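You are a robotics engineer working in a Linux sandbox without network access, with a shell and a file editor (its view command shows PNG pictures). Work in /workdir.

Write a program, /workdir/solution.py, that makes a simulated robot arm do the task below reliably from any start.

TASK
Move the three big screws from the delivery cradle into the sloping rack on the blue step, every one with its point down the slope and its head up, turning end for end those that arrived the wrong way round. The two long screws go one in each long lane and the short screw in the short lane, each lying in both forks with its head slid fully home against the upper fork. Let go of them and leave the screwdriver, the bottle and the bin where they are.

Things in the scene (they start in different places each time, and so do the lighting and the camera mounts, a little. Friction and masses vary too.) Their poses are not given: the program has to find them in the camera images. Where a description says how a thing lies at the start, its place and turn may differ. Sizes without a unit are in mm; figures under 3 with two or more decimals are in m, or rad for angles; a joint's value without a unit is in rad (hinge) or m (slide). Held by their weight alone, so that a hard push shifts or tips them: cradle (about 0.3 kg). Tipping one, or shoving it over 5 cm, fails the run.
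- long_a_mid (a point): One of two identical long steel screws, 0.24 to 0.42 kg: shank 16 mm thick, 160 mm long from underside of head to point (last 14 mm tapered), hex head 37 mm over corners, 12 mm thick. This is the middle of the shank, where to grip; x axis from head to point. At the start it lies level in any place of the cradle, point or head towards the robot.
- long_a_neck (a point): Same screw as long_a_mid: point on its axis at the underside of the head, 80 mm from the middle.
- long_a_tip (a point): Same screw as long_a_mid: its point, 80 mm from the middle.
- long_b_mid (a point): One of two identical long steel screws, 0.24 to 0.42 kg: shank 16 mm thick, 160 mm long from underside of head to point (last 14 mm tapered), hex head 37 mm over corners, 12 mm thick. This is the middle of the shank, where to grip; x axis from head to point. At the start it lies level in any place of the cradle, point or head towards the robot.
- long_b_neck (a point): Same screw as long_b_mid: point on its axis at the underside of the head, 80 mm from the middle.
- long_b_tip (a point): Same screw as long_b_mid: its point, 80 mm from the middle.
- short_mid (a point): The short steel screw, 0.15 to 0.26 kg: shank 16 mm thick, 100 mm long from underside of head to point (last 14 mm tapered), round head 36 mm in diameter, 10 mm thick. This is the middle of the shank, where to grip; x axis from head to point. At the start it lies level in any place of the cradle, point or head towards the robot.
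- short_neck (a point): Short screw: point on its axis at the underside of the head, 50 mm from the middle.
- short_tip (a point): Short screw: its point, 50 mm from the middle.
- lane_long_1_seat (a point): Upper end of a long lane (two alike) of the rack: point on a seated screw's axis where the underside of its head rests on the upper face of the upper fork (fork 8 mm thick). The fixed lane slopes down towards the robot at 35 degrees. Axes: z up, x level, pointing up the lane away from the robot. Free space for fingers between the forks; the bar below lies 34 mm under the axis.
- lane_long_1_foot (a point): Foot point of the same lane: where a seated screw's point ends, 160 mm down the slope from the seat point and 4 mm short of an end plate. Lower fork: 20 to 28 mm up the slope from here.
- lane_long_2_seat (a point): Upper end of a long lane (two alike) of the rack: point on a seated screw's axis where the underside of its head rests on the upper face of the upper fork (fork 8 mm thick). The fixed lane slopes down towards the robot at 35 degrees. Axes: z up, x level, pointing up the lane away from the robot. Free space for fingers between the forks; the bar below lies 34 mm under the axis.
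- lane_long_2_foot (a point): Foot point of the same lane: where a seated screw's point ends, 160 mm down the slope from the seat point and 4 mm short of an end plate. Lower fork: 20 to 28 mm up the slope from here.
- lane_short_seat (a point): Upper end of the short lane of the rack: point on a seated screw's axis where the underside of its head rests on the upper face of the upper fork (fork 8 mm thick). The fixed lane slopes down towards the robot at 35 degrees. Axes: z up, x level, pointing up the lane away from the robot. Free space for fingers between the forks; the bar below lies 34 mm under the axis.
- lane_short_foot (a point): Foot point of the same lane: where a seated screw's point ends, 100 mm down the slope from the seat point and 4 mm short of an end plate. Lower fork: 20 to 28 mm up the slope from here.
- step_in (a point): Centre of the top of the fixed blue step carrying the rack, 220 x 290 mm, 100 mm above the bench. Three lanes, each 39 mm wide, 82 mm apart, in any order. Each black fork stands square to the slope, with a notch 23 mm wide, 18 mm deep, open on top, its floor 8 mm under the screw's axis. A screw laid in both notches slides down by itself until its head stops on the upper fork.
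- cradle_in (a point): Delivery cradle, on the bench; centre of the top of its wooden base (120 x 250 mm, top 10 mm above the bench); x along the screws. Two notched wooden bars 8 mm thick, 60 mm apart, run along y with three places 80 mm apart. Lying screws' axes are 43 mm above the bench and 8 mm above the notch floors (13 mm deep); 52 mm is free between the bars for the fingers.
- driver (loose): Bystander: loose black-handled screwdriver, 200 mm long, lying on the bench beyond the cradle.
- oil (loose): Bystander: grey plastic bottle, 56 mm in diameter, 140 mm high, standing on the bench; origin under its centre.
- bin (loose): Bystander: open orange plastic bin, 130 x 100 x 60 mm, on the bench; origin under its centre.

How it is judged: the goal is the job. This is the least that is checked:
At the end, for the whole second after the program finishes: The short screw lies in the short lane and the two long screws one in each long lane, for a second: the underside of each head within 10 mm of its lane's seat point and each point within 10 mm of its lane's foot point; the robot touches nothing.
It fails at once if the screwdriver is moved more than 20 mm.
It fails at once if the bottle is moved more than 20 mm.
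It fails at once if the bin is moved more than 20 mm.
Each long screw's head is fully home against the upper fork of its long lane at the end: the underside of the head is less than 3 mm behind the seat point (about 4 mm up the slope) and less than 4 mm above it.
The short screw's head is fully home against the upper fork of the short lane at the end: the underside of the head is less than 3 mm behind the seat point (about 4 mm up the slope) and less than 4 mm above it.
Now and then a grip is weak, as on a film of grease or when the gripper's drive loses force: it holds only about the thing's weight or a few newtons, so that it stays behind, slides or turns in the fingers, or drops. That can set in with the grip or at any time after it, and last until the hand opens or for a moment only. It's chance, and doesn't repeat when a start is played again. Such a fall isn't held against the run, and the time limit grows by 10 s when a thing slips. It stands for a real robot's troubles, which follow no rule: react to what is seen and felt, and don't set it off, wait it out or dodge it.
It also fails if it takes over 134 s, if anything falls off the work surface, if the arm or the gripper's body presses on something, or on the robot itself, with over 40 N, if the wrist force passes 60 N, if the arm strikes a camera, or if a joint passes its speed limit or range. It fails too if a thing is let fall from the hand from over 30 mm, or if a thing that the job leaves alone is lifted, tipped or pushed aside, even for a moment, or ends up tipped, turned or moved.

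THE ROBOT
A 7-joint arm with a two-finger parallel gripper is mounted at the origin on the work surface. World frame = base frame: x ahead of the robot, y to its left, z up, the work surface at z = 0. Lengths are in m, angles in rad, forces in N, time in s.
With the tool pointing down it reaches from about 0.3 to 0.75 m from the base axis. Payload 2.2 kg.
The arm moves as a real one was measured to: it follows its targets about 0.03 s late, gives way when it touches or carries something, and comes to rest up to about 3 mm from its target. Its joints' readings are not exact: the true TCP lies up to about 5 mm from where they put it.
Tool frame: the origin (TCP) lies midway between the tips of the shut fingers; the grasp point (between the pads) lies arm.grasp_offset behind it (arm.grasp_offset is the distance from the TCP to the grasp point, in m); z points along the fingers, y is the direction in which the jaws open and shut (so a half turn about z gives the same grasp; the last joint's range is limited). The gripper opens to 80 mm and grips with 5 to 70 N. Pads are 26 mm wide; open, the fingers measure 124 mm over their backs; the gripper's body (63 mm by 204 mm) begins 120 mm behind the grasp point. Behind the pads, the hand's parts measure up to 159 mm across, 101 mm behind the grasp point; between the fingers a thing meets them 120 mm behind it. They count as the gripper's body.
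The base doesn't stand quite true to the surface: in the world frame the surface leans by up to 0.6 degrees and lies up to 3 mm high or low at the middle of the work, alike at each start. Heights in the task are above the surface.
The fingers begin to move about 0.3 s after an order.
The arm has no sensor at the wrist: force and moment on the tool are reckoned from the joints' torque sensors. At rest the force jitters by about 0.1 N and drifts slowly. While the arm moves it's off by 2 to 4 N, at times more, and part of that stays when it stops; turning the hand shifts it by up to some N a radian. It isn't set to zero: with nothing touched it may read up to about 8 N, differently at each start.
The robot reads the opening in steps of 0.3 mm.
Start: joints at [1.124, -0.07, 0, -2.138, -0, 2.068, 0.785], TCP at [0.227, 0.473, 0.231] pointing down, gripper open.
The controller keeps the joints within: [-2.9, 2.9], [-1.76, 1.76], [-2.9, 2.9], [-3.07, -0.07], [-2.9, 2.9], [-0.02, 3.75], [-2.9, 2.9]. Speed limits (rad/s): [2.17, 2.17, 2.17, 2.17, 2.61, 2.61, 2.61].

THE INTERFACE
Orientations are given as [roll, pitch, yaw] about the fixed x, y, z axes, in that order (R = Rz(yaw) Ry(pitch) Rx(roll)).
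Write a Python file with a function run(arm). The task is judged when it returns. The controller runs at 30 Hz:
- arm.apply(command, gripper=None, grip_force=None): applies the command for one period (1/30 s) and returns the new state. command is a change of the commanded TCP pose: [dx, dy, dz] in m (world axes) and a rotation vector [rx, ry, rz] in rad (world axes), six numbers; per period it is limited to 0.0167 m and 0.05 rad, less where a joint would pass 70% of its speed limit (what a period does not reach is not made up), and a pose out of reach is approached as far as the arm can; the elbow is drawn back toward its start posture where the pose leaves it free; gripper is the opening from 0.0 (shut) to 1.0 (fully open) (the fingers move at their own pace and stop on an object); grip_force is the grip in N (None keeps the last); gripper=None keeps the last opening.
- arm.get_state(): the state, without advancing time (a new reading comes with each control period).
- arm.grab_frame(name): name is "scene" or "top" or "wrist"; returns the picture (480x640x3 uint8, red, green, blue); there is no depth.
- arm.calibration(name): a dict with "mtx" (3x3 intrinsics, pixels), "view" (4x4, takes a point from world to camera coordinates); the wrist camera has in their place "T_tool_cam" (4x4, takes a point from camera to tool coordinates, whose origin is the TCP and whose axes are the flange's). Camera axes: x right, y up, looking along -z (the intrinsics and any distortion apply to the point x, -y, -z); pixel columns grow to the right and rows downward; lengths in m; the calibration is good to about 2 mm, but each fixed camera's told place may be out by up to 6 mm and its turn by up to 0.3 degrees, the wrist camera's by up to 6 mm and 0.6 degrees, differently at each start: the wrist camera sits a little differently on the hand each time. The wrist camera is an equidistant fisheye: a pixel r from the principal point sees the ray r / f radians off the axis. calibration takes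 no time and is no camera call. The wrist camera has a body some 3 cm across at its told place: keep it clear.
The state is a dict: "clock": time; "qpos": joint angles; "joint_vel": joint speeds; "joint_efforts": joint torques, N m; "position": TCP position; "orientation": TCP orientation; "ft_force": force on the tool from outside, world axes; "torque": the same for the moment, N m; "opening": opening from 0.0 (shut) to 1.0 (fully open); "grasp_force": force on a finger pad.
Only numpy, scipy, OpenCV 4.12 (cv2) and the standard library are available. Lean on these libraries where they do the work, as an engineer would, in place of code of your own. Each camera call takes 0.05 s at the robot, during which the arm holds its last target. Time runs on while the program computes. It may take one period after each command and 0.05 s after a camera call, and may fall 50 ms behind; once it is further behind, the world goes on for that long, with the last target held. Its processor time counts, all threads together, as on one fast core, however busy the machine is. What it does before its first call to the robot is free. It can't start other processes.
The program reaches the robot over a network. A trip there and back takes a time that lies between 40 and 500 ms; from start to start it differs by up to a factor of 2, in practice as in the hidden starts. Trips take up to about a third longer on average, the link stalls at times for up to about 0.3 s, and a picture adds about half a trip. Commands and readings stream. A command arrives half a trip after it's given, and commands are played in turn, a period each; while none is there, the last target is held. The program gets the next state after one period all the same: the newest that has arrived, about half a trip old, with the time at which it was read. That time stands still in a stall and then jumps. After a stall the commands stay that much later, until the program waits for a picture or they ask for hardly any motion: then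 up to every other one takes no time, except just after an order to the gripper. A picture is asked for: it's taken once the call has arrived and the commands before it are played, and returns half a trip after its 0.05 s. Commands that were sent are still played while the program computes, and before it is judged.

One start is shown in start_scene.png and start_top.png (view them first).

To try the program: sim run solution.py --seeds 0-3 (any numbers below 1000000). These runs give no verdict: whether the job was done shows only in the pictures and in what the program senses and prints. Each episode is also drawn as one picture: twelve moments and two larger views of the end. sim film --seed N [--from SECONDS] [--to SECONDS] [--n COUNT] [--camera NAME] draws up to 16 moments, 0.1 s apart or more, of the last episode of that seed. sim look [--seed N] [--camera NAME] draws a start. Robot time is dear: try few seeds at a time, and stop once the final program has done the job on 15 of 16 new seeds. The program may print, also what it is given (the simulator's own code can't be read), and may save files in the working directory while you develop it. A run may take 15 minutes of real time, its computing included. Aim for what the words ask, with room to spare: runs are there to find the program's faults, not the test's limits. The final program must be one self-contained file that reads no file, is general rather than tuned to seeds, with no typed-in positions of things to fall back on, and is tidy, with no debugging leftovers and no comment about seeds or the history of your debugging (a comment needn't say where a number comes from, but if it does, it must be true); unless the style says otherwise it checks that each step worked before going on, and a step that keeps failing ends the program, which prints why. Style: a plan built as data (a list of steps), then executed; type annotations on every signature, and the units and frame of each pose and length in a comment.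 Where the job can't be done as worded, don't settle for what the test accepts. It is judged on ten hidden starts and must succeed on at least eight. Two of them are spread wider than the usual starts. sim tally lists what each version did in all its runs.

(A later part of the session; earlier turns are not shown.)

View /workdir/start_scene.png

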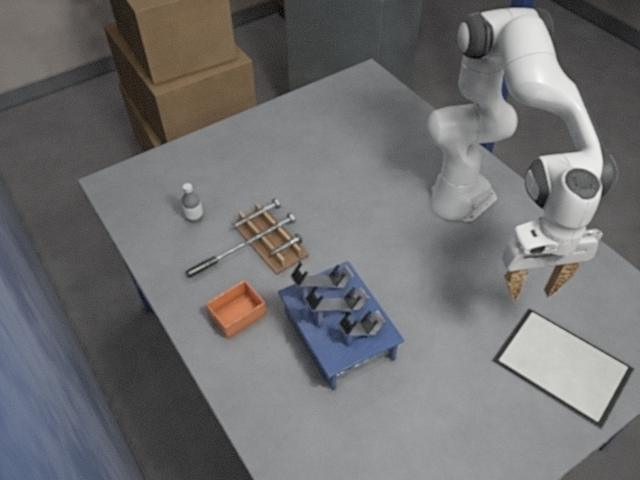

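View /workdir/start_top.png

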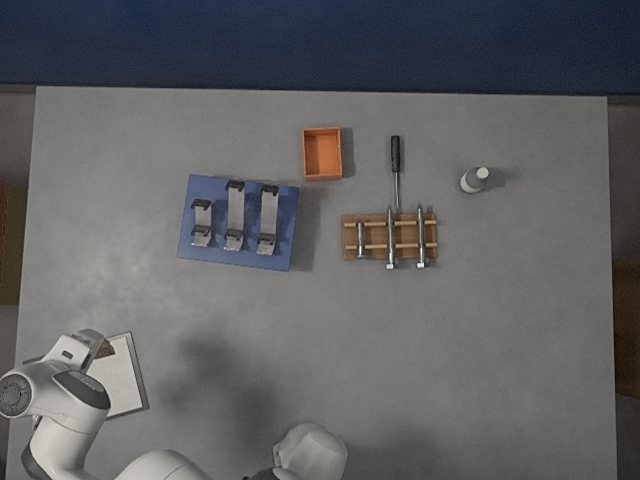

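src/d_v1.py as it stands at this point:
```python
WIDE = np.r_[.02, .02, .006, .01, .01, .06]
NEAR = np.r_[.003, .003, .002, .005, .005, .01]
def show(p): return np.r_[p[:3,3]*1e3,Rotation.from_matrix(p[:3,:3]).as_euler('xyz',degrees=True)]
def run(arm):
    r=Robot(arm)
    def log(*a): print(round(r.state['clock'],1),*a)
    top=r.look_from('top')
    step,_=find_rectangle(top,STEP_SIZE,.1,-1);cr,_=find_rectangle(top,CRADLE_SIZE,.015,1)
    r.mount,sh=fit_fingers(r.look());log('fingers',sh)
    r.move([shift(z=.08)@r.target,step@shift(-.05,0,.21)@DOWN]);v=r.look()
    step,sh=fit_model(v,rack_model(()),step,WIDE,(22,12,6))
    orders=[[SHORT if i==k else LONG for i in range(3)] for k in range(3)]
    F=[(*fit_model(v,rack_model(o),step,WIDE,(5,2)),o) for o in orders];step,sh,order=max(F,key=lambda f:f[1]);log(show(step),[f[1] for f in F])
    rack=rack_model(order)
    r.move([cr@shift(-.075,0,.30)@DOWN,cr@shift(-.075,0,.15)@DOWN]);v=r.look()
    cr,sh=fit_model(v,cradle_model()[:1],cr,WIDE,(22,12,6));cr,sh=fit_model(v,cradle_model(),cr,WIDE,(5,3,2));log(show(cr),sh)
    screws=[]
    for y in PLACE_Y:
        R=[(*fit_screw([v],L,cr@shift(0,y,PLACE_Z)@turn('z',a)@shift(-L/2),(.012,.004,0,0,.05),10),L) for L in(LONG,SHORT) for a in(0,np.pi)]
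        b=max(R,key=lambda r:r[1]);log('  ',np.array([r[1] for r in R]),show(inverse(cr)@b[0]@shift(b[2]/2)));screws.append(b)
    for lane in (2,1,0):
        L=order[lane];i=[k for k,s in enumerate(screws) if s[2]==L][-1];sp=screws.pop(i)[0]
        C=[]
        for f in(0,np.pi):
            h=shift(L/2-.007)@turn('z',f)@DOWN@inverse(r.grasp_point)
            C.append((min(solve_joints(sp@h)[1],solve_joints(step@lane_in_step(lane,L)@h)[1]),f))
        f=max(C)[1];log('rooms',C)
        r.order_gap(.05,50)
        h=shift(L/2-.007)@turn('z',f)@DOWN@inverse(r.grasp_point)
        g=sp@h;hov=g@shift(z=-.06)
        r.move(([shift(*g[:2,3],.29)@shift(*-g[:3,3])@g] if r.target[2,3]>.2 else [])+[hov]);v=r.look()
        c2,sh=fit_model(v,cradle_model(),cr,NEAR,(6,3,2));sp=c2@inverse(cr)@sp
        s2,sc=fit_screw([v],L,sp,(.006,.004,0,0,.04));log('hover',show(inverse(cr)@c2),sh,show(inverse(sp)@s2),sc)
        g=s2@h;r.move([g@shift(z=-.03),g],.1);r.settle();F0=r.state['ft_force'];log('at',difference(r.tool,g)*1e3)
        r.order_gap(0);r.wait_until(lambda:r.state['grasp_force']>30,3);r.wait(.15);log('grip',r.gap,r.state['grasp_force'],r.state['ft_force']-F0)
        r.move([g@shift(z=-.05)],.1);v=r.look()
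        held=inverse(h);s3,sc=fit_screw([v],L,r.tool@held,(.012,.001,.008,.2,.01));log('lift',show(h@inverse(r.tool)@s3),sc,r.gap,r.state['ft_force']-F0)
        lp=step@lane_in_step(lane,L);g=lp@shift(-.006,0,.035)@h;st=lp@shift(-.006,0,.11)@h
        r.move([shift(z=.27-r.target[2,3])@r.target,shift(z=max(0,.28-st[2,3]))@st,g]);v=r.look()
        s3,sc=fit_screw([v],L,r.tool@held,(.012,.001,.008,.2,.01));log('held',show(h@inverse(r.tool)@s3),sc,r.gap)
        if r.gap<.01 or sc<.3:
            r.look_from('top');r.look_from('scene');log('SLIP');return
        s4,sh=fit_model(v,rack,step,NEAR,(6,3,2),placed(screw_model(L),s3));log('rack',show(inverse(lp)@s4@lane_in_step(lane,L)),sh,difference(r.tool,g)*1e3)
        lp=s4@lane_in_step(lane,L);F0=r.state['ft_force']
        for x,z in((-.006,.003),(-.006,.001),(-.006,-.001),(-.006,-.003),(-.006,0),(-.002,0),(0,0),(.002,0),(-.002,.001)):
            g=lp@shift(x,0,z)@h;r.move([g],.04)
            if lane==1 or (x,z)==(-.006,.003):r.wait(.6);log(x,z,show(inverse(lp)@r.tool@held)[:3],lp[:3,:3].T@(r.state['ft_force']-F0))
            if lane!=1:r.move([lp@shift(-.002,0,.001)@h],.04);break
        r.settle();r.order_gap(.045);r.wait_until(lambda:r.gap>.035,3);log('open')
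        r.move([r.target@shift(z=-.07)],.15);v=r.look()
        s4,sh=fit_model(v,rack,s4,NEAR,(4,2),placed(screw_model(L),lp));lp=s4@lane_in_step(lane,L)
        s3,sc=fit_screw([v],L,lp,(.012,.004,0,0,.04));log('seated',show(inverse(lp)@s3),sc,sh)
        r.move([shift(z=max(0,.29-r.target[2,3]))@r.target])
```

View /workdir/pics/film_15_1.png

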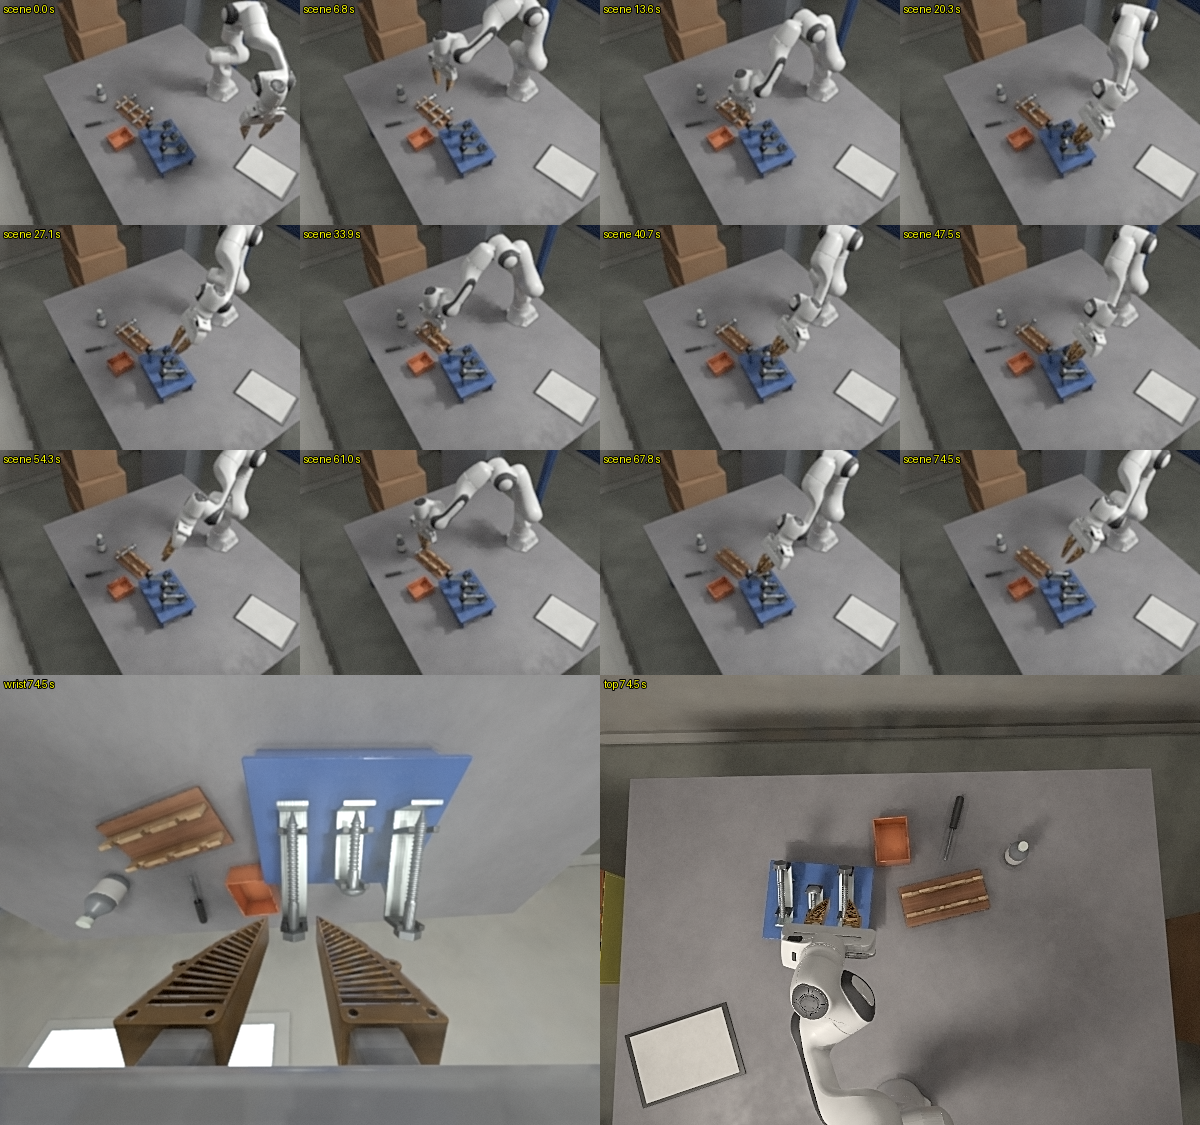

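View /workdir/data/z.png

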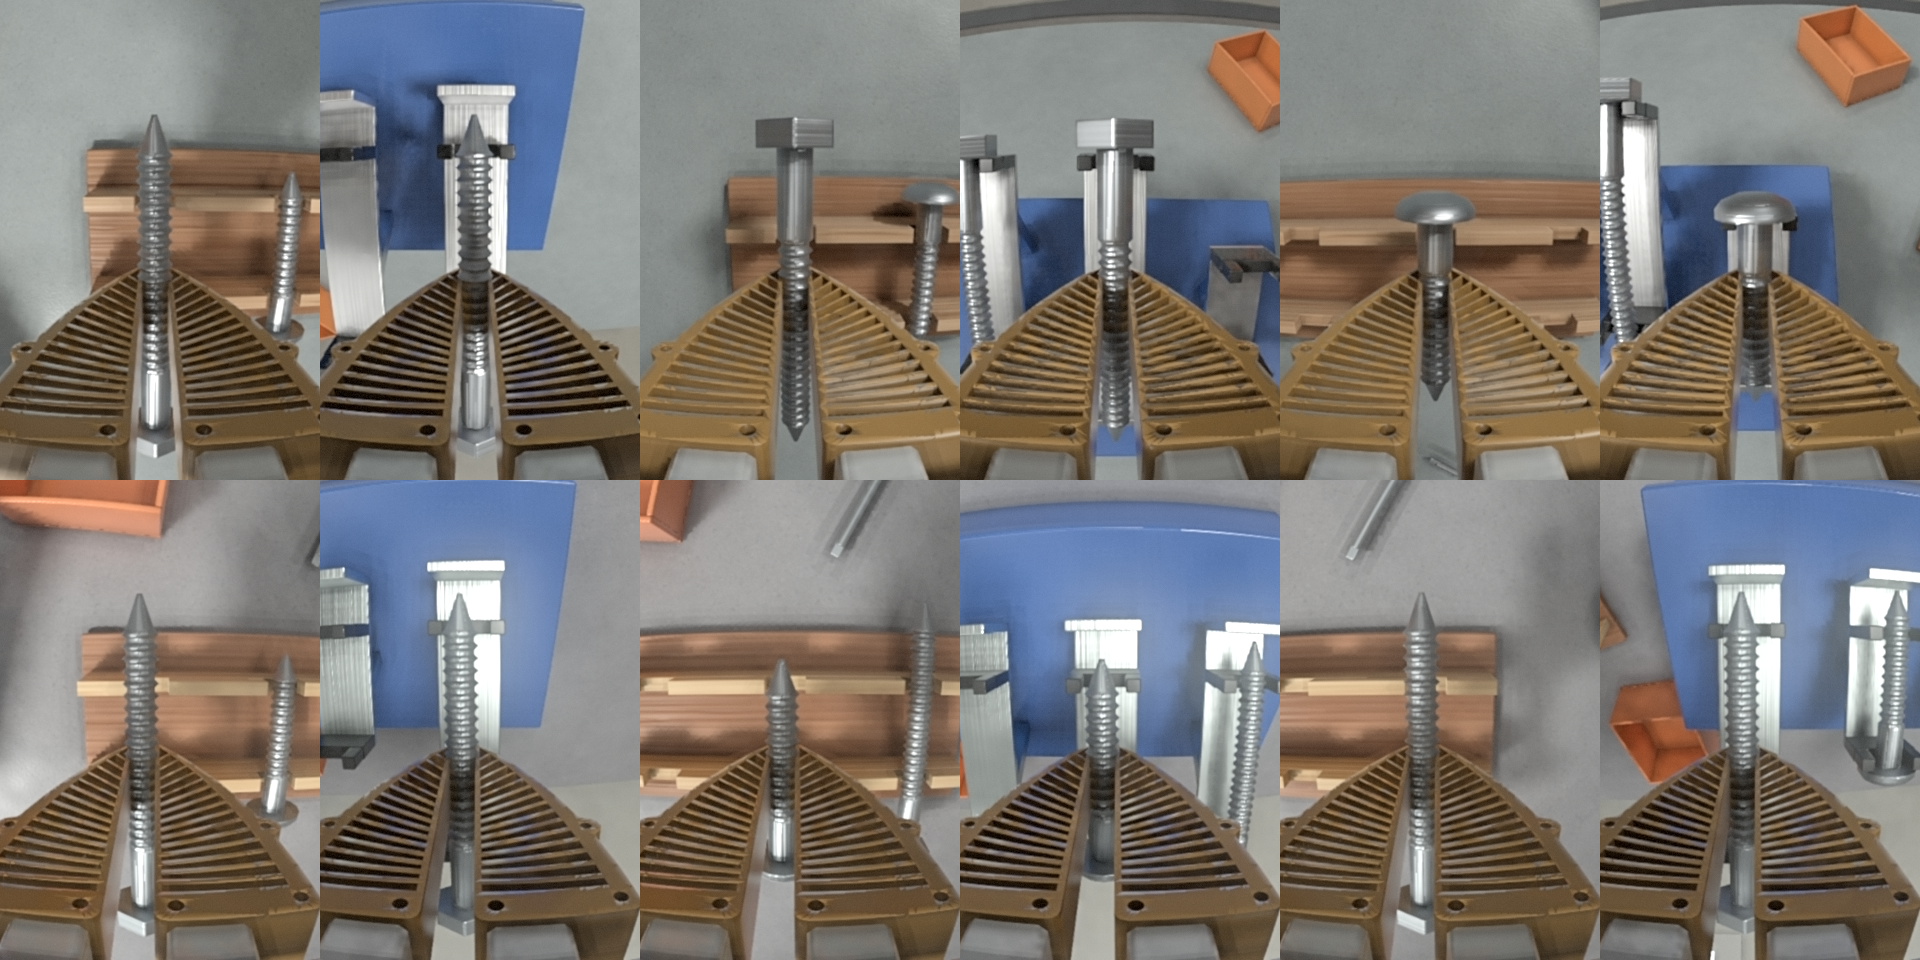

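```bash
cd /workdir; sed -i 's/if lane==1 or (x,z)==(-.006,.003):r.wait(.6)/if 0:r.wait(.6)/; s/if lane!=1:r.move/if 1:r.move/' src/d_v1.py; (cat src/a_head.py src/b_vision.py src/c_motion.py src/d_v1.py dev/rec.py; echo "_TAG='v1'") > dev/run.py; sim run dev/run.py --seeds 2-7 | grep -v -e ' open' -e ' at ' -e hover
```

```text
seed 2: ran (21.81 s, 1.58 s of it while the program computed)
  peaks (forces smoothed over 0.04 s; joint_speed as a share of its limit): {'wrist_N': 4.4, 'joint_speed': 0.52}
  printed:
    tag 575227
    1.5 fingers 0.95
    4.6 [635.53 119.93  96.77   0.08   0.01 -11.45] [0.7526315789473684, 0.76, 0.8779220779220779]
    7.5 [ 561.1  -166.92    8.62    0.03   -0.16  -12.17] 0.9166666666666666
    7.5    [0.88 0.47 0.18 0.36] [ -3.46 -81.41  33.     0.     0.     0.12]
    7.5    [0.12 0.25 0.79 0.37] [ 2.8  -0.47 33.    0.    0.   -0.04]
    7.5    [0.82 0.47 0.22 0.43] [ 0.32 79.83 33.    0.    0.   -0.13]
    7.5 rooms [(0.877756424836404, 0), (0.4650864808944606, 3.141592653589793)]
    13.0 grip 0.012259378881987578 49.999848157167435 [ 0.34 -0.34  0.09]
    14.6 lift [ 0.19  0.33  6.45  0.02 11.1   0.24] 0.42660084965985334 0.012259378881987578 [-0.12  2.6  -2.21]
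    19.4 held [ 1.36 -0.4   1.    0.03  8.49  0.34] 0.2672094399233018 0.012259378881987578
    19.4 SLIP
seed 3: ran (69.66 s, 3.02 s of it while the program computed)
  peaks (forces smoothed over 0.04 s; joint_speed as a share of its limit): {'wrist_N': 7.06, 'joint_speed': 0.59}
  printed:
    tag 551986
    1.8 fingers 0.95
    4.9 [471.63 137.36  95.26  -0.06   0.14  19.04] [0.707808564231738, 0.707808564231738, 0.8546365914786967]
    7.9 [ 550.67 -230.09    8.19   -0.19   -0.11  -22.82] 0.9139784946236559
    7.9    [0.87 0.35 0.15 0.35] [  0.94 -80.53  33.     0.     0.     0.4 ]
    7.9    [0.87 0.36 0.17 0.46] [ 1.09 -0.36 33.    0.    0.    0.47]
    7.9    [0.12 0.21 0.77 0.34] [ 2.21 79.5  33.    0.    0.   -0.02]
    7.9 rooms [(0.201582278689306, 0), (0.20158227868930556, 3.141592653589793)]
    13.8 grip 0.012259378881987578 49.99460309743881 [-0.16  0.69 -0.52]
    15.6 lift [-0.86  0.55  3.1  -0.03 10.96 -0.32] 0.35264761670753036 0.012259378881987578 [ 0.48 -0.72 -1.78]
    21.1 held [ 0.53  0.25  1.97  0.   -4.48 -0.09] 0.47482647654677196 0.012259378881987578
    21.1 rack [-0.65  1.36  1.6  -0.24  0.11 -0.34] 0.548 [ 0.49 -0.98 -0.03  1.12  5.54  1.49]
    25.9 seated [-0.45  0.94 -0.   -0.    0.   -0.39] 0.6874878269606713 0.5384615384615384
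    26.6 rooms [(0.196403319770992, 0), (0.196403319770992, 3.141592653589793)]
    33.8 grip 0.012259378881987578 49.99766260385513 [ 0.46  0.41 -0.04]
    35.5 lift [-0.05 -0.16 -5.72 -0.   -2.55  0.2 ] 0.8385730261316924 0.012259378881987578 [ 0.11 -0.03 -2.3 ]
    40.5 held [ 0.74 -0.34 -2.01 -0.   -1.07  0.03] 0.7450203190249698 0.012259378881987578
    40.5 rack [ 1.18  2.81  2.7   0.28  0.36 -0.46] 0.7307692307692307 [-1.38 -1.09 -0.9   0.33  5.81  1.46]
    46.3 seated [-0.18  0.22  0.    0.    0.   -0.03] 0.822080446465013 0.7984496124031008
    46.9 rooms [(-0.03786906340101348, 0), (0.30422823977337954, 3.141592653589793)]
    55.1 grip 0.012259378881987578 49.98127341270447 [-0.28 -0.09  0.35]
    56.8 lift [ 0.11  0.26 -5.15  0.   -2.74 -0.19] 0.829305973455712 0.012259378881987578 [ 1.63 -0.91 -4.62]
    61.4 held [ 0.73 -0.22 -4.24  0.01 -2.05 -0.3 ] 0.7844517139184364 0.012259378881987578
    61.4 rack [ 1.41  2.2   2.79  0.3   0.36 -0.47] 0.5803571428571429 [-1.99 -0.98 -0.91  1.05  6.7   2.1 ]
    67.2 seated [-0.76  0.7  -0.    0.    0.   -0.2 ] 0.8183041570712475 0.6463878326996197
seed 4: ran (71.74 s, 3.02 s of it while the program computed)
  peaks (forces smoothed over 0.04 s; joint_speed as a share of its limit): {'wrist_N': 7.54, 'joint_speed': 0.54}
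  printed:
    tag 576301
    1.9 fingers 0.95
    5.0 [568.63 190.9   96.05  -0.24  -0.    20.53] [0.7858942065491183, 0.9427860696517413, 0.7725]
    8.3 [ 570.49 -172.33    8.74    0.03   -0.2    -5.21] 0.8198924731182796
    8.3    [1.   0.45 0.24 0.47] [ -2.5  -80.28  33.     0.     0.    -0.3 ]
    8.3    [0.16 0.22 0.8  0.35] [-1.01  0.33 33.    0.    0.    0.16]
    8.3    [0.92 0.39 0.36 0.4 ] [ 3.27 80.47 33.    0.    0.   -0.23]
    8.3 rooms [(0.5705619597861302, 0), (0.47898100885776884, 3.141592653589793)]
    14.1 grip 0.012259378881987578 49.998494535684586 [0.12 0.25 0.29]
    15.9 lift [ 2.69 -0.28  3.08  0.01  5.93  0.27] 0.615857238377431 0.012259378881987578 [-0.54 -1.25 -3.27]
    21.4 held [ 0.12  0.29 -0.53 -0.   -1.67  0.04] 0.4950558004284488 0.012259378881987578
    21.4 rack [ 2.2  -3.92  2.62 -0.29  0.22  0.16] 0.7718120805369127 [-0.31 -1.35 -0.78 -1.5   8.29  1.08]
    26.5 seated [-1.15  0.68 -0.    0.    0.   -0.12] 0.7633227573824821 0.7455089820359282
    27.1 rooms [(0.18738454138350802, 0), (0.3343547305851877, 3.141592653589793)]
    34.5 grip 0.012259378881987578 49.99997913837433 [ 0.43 -0.02 -0.02]
    36.4 lift [ 0.26 -0.31  2.38 -0.   -0.86  0.37] 0.7515396391044635 0.012259378881987578 [ 2.03 -0.16 -0.75]
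    41.5 held [ 0.26 -0.02  3.2   0.   -0.45 -0.16] 0.6226136445519731 0.012259378881987578
    41.5 rack [ 0.95 -1.87  2.39 -0.2   0.16  0.03] 0.7960199004975125 [-0.81 -1.06 -0.92  0.58  3.45  1.21]
    47.4 seated [-0.28  0.44  0.   -0.    0.    0.03] 0.6501879748244171 0.8850574712643678
    48.1 rooms [(-0.22710914450727193, 0), (0.21137855131377936, 3.141592653589793)]
    56.7 grip 0.012259378881987578 49.99998897314072 [ 0.42 -0.72 -0.48]
    58.6 lift [ 0.48 -0.14 -4.1  -0.   -2.42  0.16] 1.0073868378521087 0.012259378881987578 [-0.08 -2.43 -4.55]
    63.3 held [ 0.78 -0.17 -4.74 -0.   -3.05  0.16] 0.845231676063786 0.012259378881987578
    63.3 rack [ 0.37 -2.81  1.03 -0.14 -0.09  0.11] 0.7403846153846154 [-1.94 -1.07 -1.43  1.13  6.73  2.17]
    69.4 seated [-0.03 -0.5   0.    0.    0.    0.17] 0.9412236250255502 0.7969348659003831
seed 5: ran (64.23 s, 2.77 s of it while the program computed)
  peaks (forces smoothed over 0.04 s; joint_speed as a share of its limit): {'wrist_N': 9.61, 'joint_speed': 0.47}
  printed:
    tag 562177
    1.7 fingers 0.95
    4.4 [522.87 282.96  96.43  -0.15  -0.13  -6.4 ] [0.9248704663212435, 0.7506361323155216, 0.7545219638242894]
    8.1 [ 535.46 -269.5     8.74   -0.3    -0.12   -1.22] 0.9220430107526881
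    8.1    [0.82 0.43 0.14 0.37] [ -3.33 -80.9   33.     0.     0.    -0.48]
    8.1    [0.97 0.38 0.18 0.48] [ 2.47 -0.42 33.    0.    0.    0.25]
    8.1    [0.14 0.19 0.77 0.42] [-2.23 79.61 33.    0.    0.   -0.54]
    8.1 rooms [(0.8932843515569417, 0), (0.09672227822804214, 3.141592653589793)]
    14.0 grip 0.012259378881987578 49.99999836087227 [ 0.26 -0.33  0.02]
    15.7 lift [ 3.75  0.62 17.93 -0.01 11.17 -0.09] 0.6690050521198841 0.012259378881987578 [ 0.29  0.41 -3.81]
    20.5 held [-1.64 -1.32  4.72 -0.   -1.24  0.45] 0.5165211447271255 0.012259378881987578
    20.5 rack [ 3.17 -1.32  1.42 -0.36 -0.14  0.22] 0.7857142857142857 [ 0.46 -1.13 -0.31  1.44  2.73  0.9 ]
    26.1 seated [-1.52 -1.1   0.    0.    0.   -0.09] 0.8399844558757166 0.807570977917981
    26.8 rooms [(0.6931534211947685, 0), (-0.011145075464197962, 3.141592653589793)]
    34.8 grip 0.012259378881987578 49.99295711517334 [-0.01  0.18  0.26]
    36.5 lift [ 3.16  0.5  16.26  0.01 11.39  0.09] 0.6118720445572462 0.012259378881987578 [ 0.02  1.29 -1.64]
    41.4 held [-1.9  -0.41 -2.51 -0.   -2.23  0.24] 0.5737063667506888 0.012259378881987578
    41.4 rack [ 2.34 -0.13  1.38 -0.41 -0.13  0.07] 0.7563636363636363 [-0.09 -1.38  0.33  2.63  4.34  1.15]
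    47.0 seated [-0.79 -0.31  0.   -0.    0.   -0.01] 0.8655619602340603 0.792022792022792
    47.6 rooms [(0.4724144715769949, 0), (0.23729696770620556, 3.141592653589793)]
    54.8 grip 0.012259378881987578 49.99799385666847 [-0.39  0.19  2.3 ]
    56.7 lift [ 2.9   0.03  7.82  0.04 11.36  0.39] 0.44302266927533906 0.012259378881987578 [ 0.88 -0.96 -3.48]
    61.6 held [-1.87 -0.76 -1.82  0.01 -5.55 -0.24] 0.25693529816751526 0.012259378881987578
    61.6 SLIP
seed 6: ran (71.7 s, 2.95 s of it while the program computed)
  peaks (forces smoothed over 0.04 s; joint_speed as a share of its limit): {'wrist_N': 6.83, 'joint_speed': 0.49}
  printed:
    tag 575475
    1.9 fingers 0.87
    5.1 [594.98 149.4   96.23  -0.12  -0.04  -1.24] [0.8015075376884422, 0.8020050125313283, 0.9346733668341709]
    8.4 [ 484.82 -213.7     8.82    0.08   -0.29   -5.42] 0.8432432432432433
    8.4    [0.89 0.41 0.24 0.44] [ -0.59 -79.96  33.     0.     0.     0.13]
    8.4    [0.8  0.35 0.12 0.4 ] [-0.09  0.31 33.    0.    0.    0.15]
    8.4    [0.06 0.08 0.61 0.37] [-1.52 79.94 33.    0.    0.    0.2 ]
    8.4 rooms [(0.6702517568476218, 0), (0.3612644490408998, 3.141592653589793)]
    14.1 grip 0.012259378881987578 49.98347997665405 [ 0.44 -0.77 -1.73]
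    16.0 lift [ 0.6  -0.48  0.36  0.04  9.29  0.46] 0.44369771489937365 0.012259378881987578 [ 0.38  2.84 -4.16]
    21.2 held [ 2.55  0.91  8.99 -0.05 11.23 -0.47] 0.4538493031985601 0.012259378881987578
    21.2 rack [ 2.76 -1.06  2.4  -0.34  0.02  0.06] 0.4797507788161994 [ 0.53 -0.5  -0.07  4.43  5.29  2.26]
    27.2 seated [-2.38  1.56  0.    0.    0.   -0.74] 0.798939480748607 0.55
    27.8 rooms [(0.6605506035544484, 0), (0.21096818607281076, 3.141592653589793)]
    35.8 grip 0.012259378881987578 49.98898833990097 [-1.22 -0.43  0.06]
    37.8 lift [-10.93   0.03 -10.81  -0.01  -5.16   0.23] 0.5504182908293354 0.012259378881987578 [-2.01 -2.5  -2.19]
    42.8 held [-2.06 -0.35 -1.46 -0.   -5.08  0.11] 0.5624948219392664 0.012259378881987578
    42.8 rack [ 2.22 -1.02  3.02 -0.45  0.16 -0.08] 0.7018181818181818 [-0.03 -1.01 -0.22  2.74  5.74  1.82]
    48.9 seated [-1.3   0.63  0.    0.    0.   -0.13] 0.8106952620027333 0.7898936170212766
    49.5 rooms [(0.5657343073568395, 0), (0.07246053948645903, 3.141592653589793)]
    57.2 grip 0.012259378881987578 49.99502778053284 [0.45 0.88 0.87]
    59.0 lift [ 0.67 -0.43 -0.96  0.    0.8   0.23] 0.585631486602572 0.012259378881987578 [ 0.83  0.65 -5.54]
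    64.2 held [-5.51 -0.56 -6.55 -0.02 -9.1   0.23] 0.5070910267969795 0.012259378881987578
    64.2 rack [ 2.16 -1.08  2.03 -0.41  0.12 -0.12] 0.6703703703703704 [-0.5  -1.05 -0.83  2.49  6.59  1.9 ]
    69.3 seated [-0.51  0.2   0.    0.    0.    0.48] 0.7558910453772107 0.7138964577656676
seed 7: ran (69.1 s, 2.88 s of it while the program computed)
  peaks (forces smoothed over 0.04 s; joint_speed as a share of its limit): {'wrist_N': 6.36, 'joint_speed': 0.75}
  printed:
    tag 572370
    1.6 fingers 0.96
    4.7 [620.01 171.14  95.94  -0.04  -0.1   -6.58] [0.7418546365914787, 0.735, 0.8671679197994987]
    7.8 [ 505.75 -229.12    7.97   -0.24    0.02  -42.15] 0.8378378378378378
    7.8    [0.86 0.38 0.15 0.46] [ -0.1  -80.8   33.     0.     0.     0.07]
    7.8    [0.83 0.41 0.18 0.38] [-0.24 -0.25 33.    0.    0.    0.12]
    7.8    [0.14 0.16 0.79 0.4 ] [ 0.78 79.99 33.   -0.    0.    0.09]
    7.8 rooms [(0.8658025251726724, 0), (0.7244085459521261, 3.141592653589793)]
    12.5 grip 0.012259378881987578 49.99923035502434 [ 2.45 -2.09 -1.65]
    14.3 lift [ 2.23  1.19  6.82 -0.05 10.6  -0.55] 0.38468923130005467 0.012259378881987578 [-0.45 -0.33 -4.31]
    19.6 held [ 3.08  1.24  8.88 -0.06 11.09 -0.58] 0.45921765691669764 0.012259378881987578
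    19.6 rack [ 0.39 -0.21  1.51 -0.47 -0.22  0.05] 0.544 [ 0.73 -0.72 -0.4   2.17  5.37  1.87]
    25.2 seated [-2.39  2.04  0.    0.    0.   -1.43] 0.6601890297634884 0.5254237288135594
    25.9 rooms [(0.7833600035048138, 0), (0.7833600035048143, 3.141592653589793)]
    33.0 grip 0.012259378881987578 49.997957199811935 [0.53 0.15 0.01]
    34.7 lift [0.05 0.2  1.27 0.   0.09 0.07] 0.902867441607533 0.012259378881987578 [-0.85  0.27 -3.84]
    39.9 held [ 0.74 -0.22 -1.28 -0.   -1.19  0.04] 0.8574543026078056 0.012259378881987578
    39.9 rack [ 1.88 -0.05  1.67 -0.2   0.17 -0.1 ] 0.7282608695652174 [-2.12 -1.67  0.22  0.46  5.02 -1.67]
    45.3 seated [ 0.2  -0.27  0.   -0.    0.    0.15] 0.8320249538504961 0.8588235294117647
    45.9 rooms [(0.6689846091451392, 0), (0.6689846091451397, 3.141592653589793)]
    54.5 grip 0.012259378881987578 49.987882822752 [-0.52 -0.35  0.79]
    56.1 lift [-0.68  0.02 -1.57 -0.   -1.28  0.12] 0.8932968776032709 0.012259378881987578 [ 1.62 -0.29 -2.9 ]
    61.4 held [ 0.26 -0.52 -3.5  -0.   -1.69  0.12] 0.7875007206905335 0.012259378881987578
    61.4 rack [ 1.19 -1.22  1.93 -0.21  0.15 -0.26] 0.5746606334841629 [-2.08 -1.12 -1.24  1.1   4.94  0.65]
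    66.8 seated [ 0.34 -0.49  0.    0.    0.    0.14] 0.7937745948659087 0.6640926640926641
seed 2 drawn, picture: /workdir/pics/film_21_2.png
seed 3 drawn, picture: /workdir/pics/film_21_3.png
seed 4 drawn, picture: /workdir/pics/film_21_4.png
seed 5 drawn, picture: /workdir/pics/film_21_5.png
seed 6 drawn, picture: /workdir/pics/film_21_6.png
seed 7 drawn, picture: /workdir/pics/film_21_7.png
6 run
```

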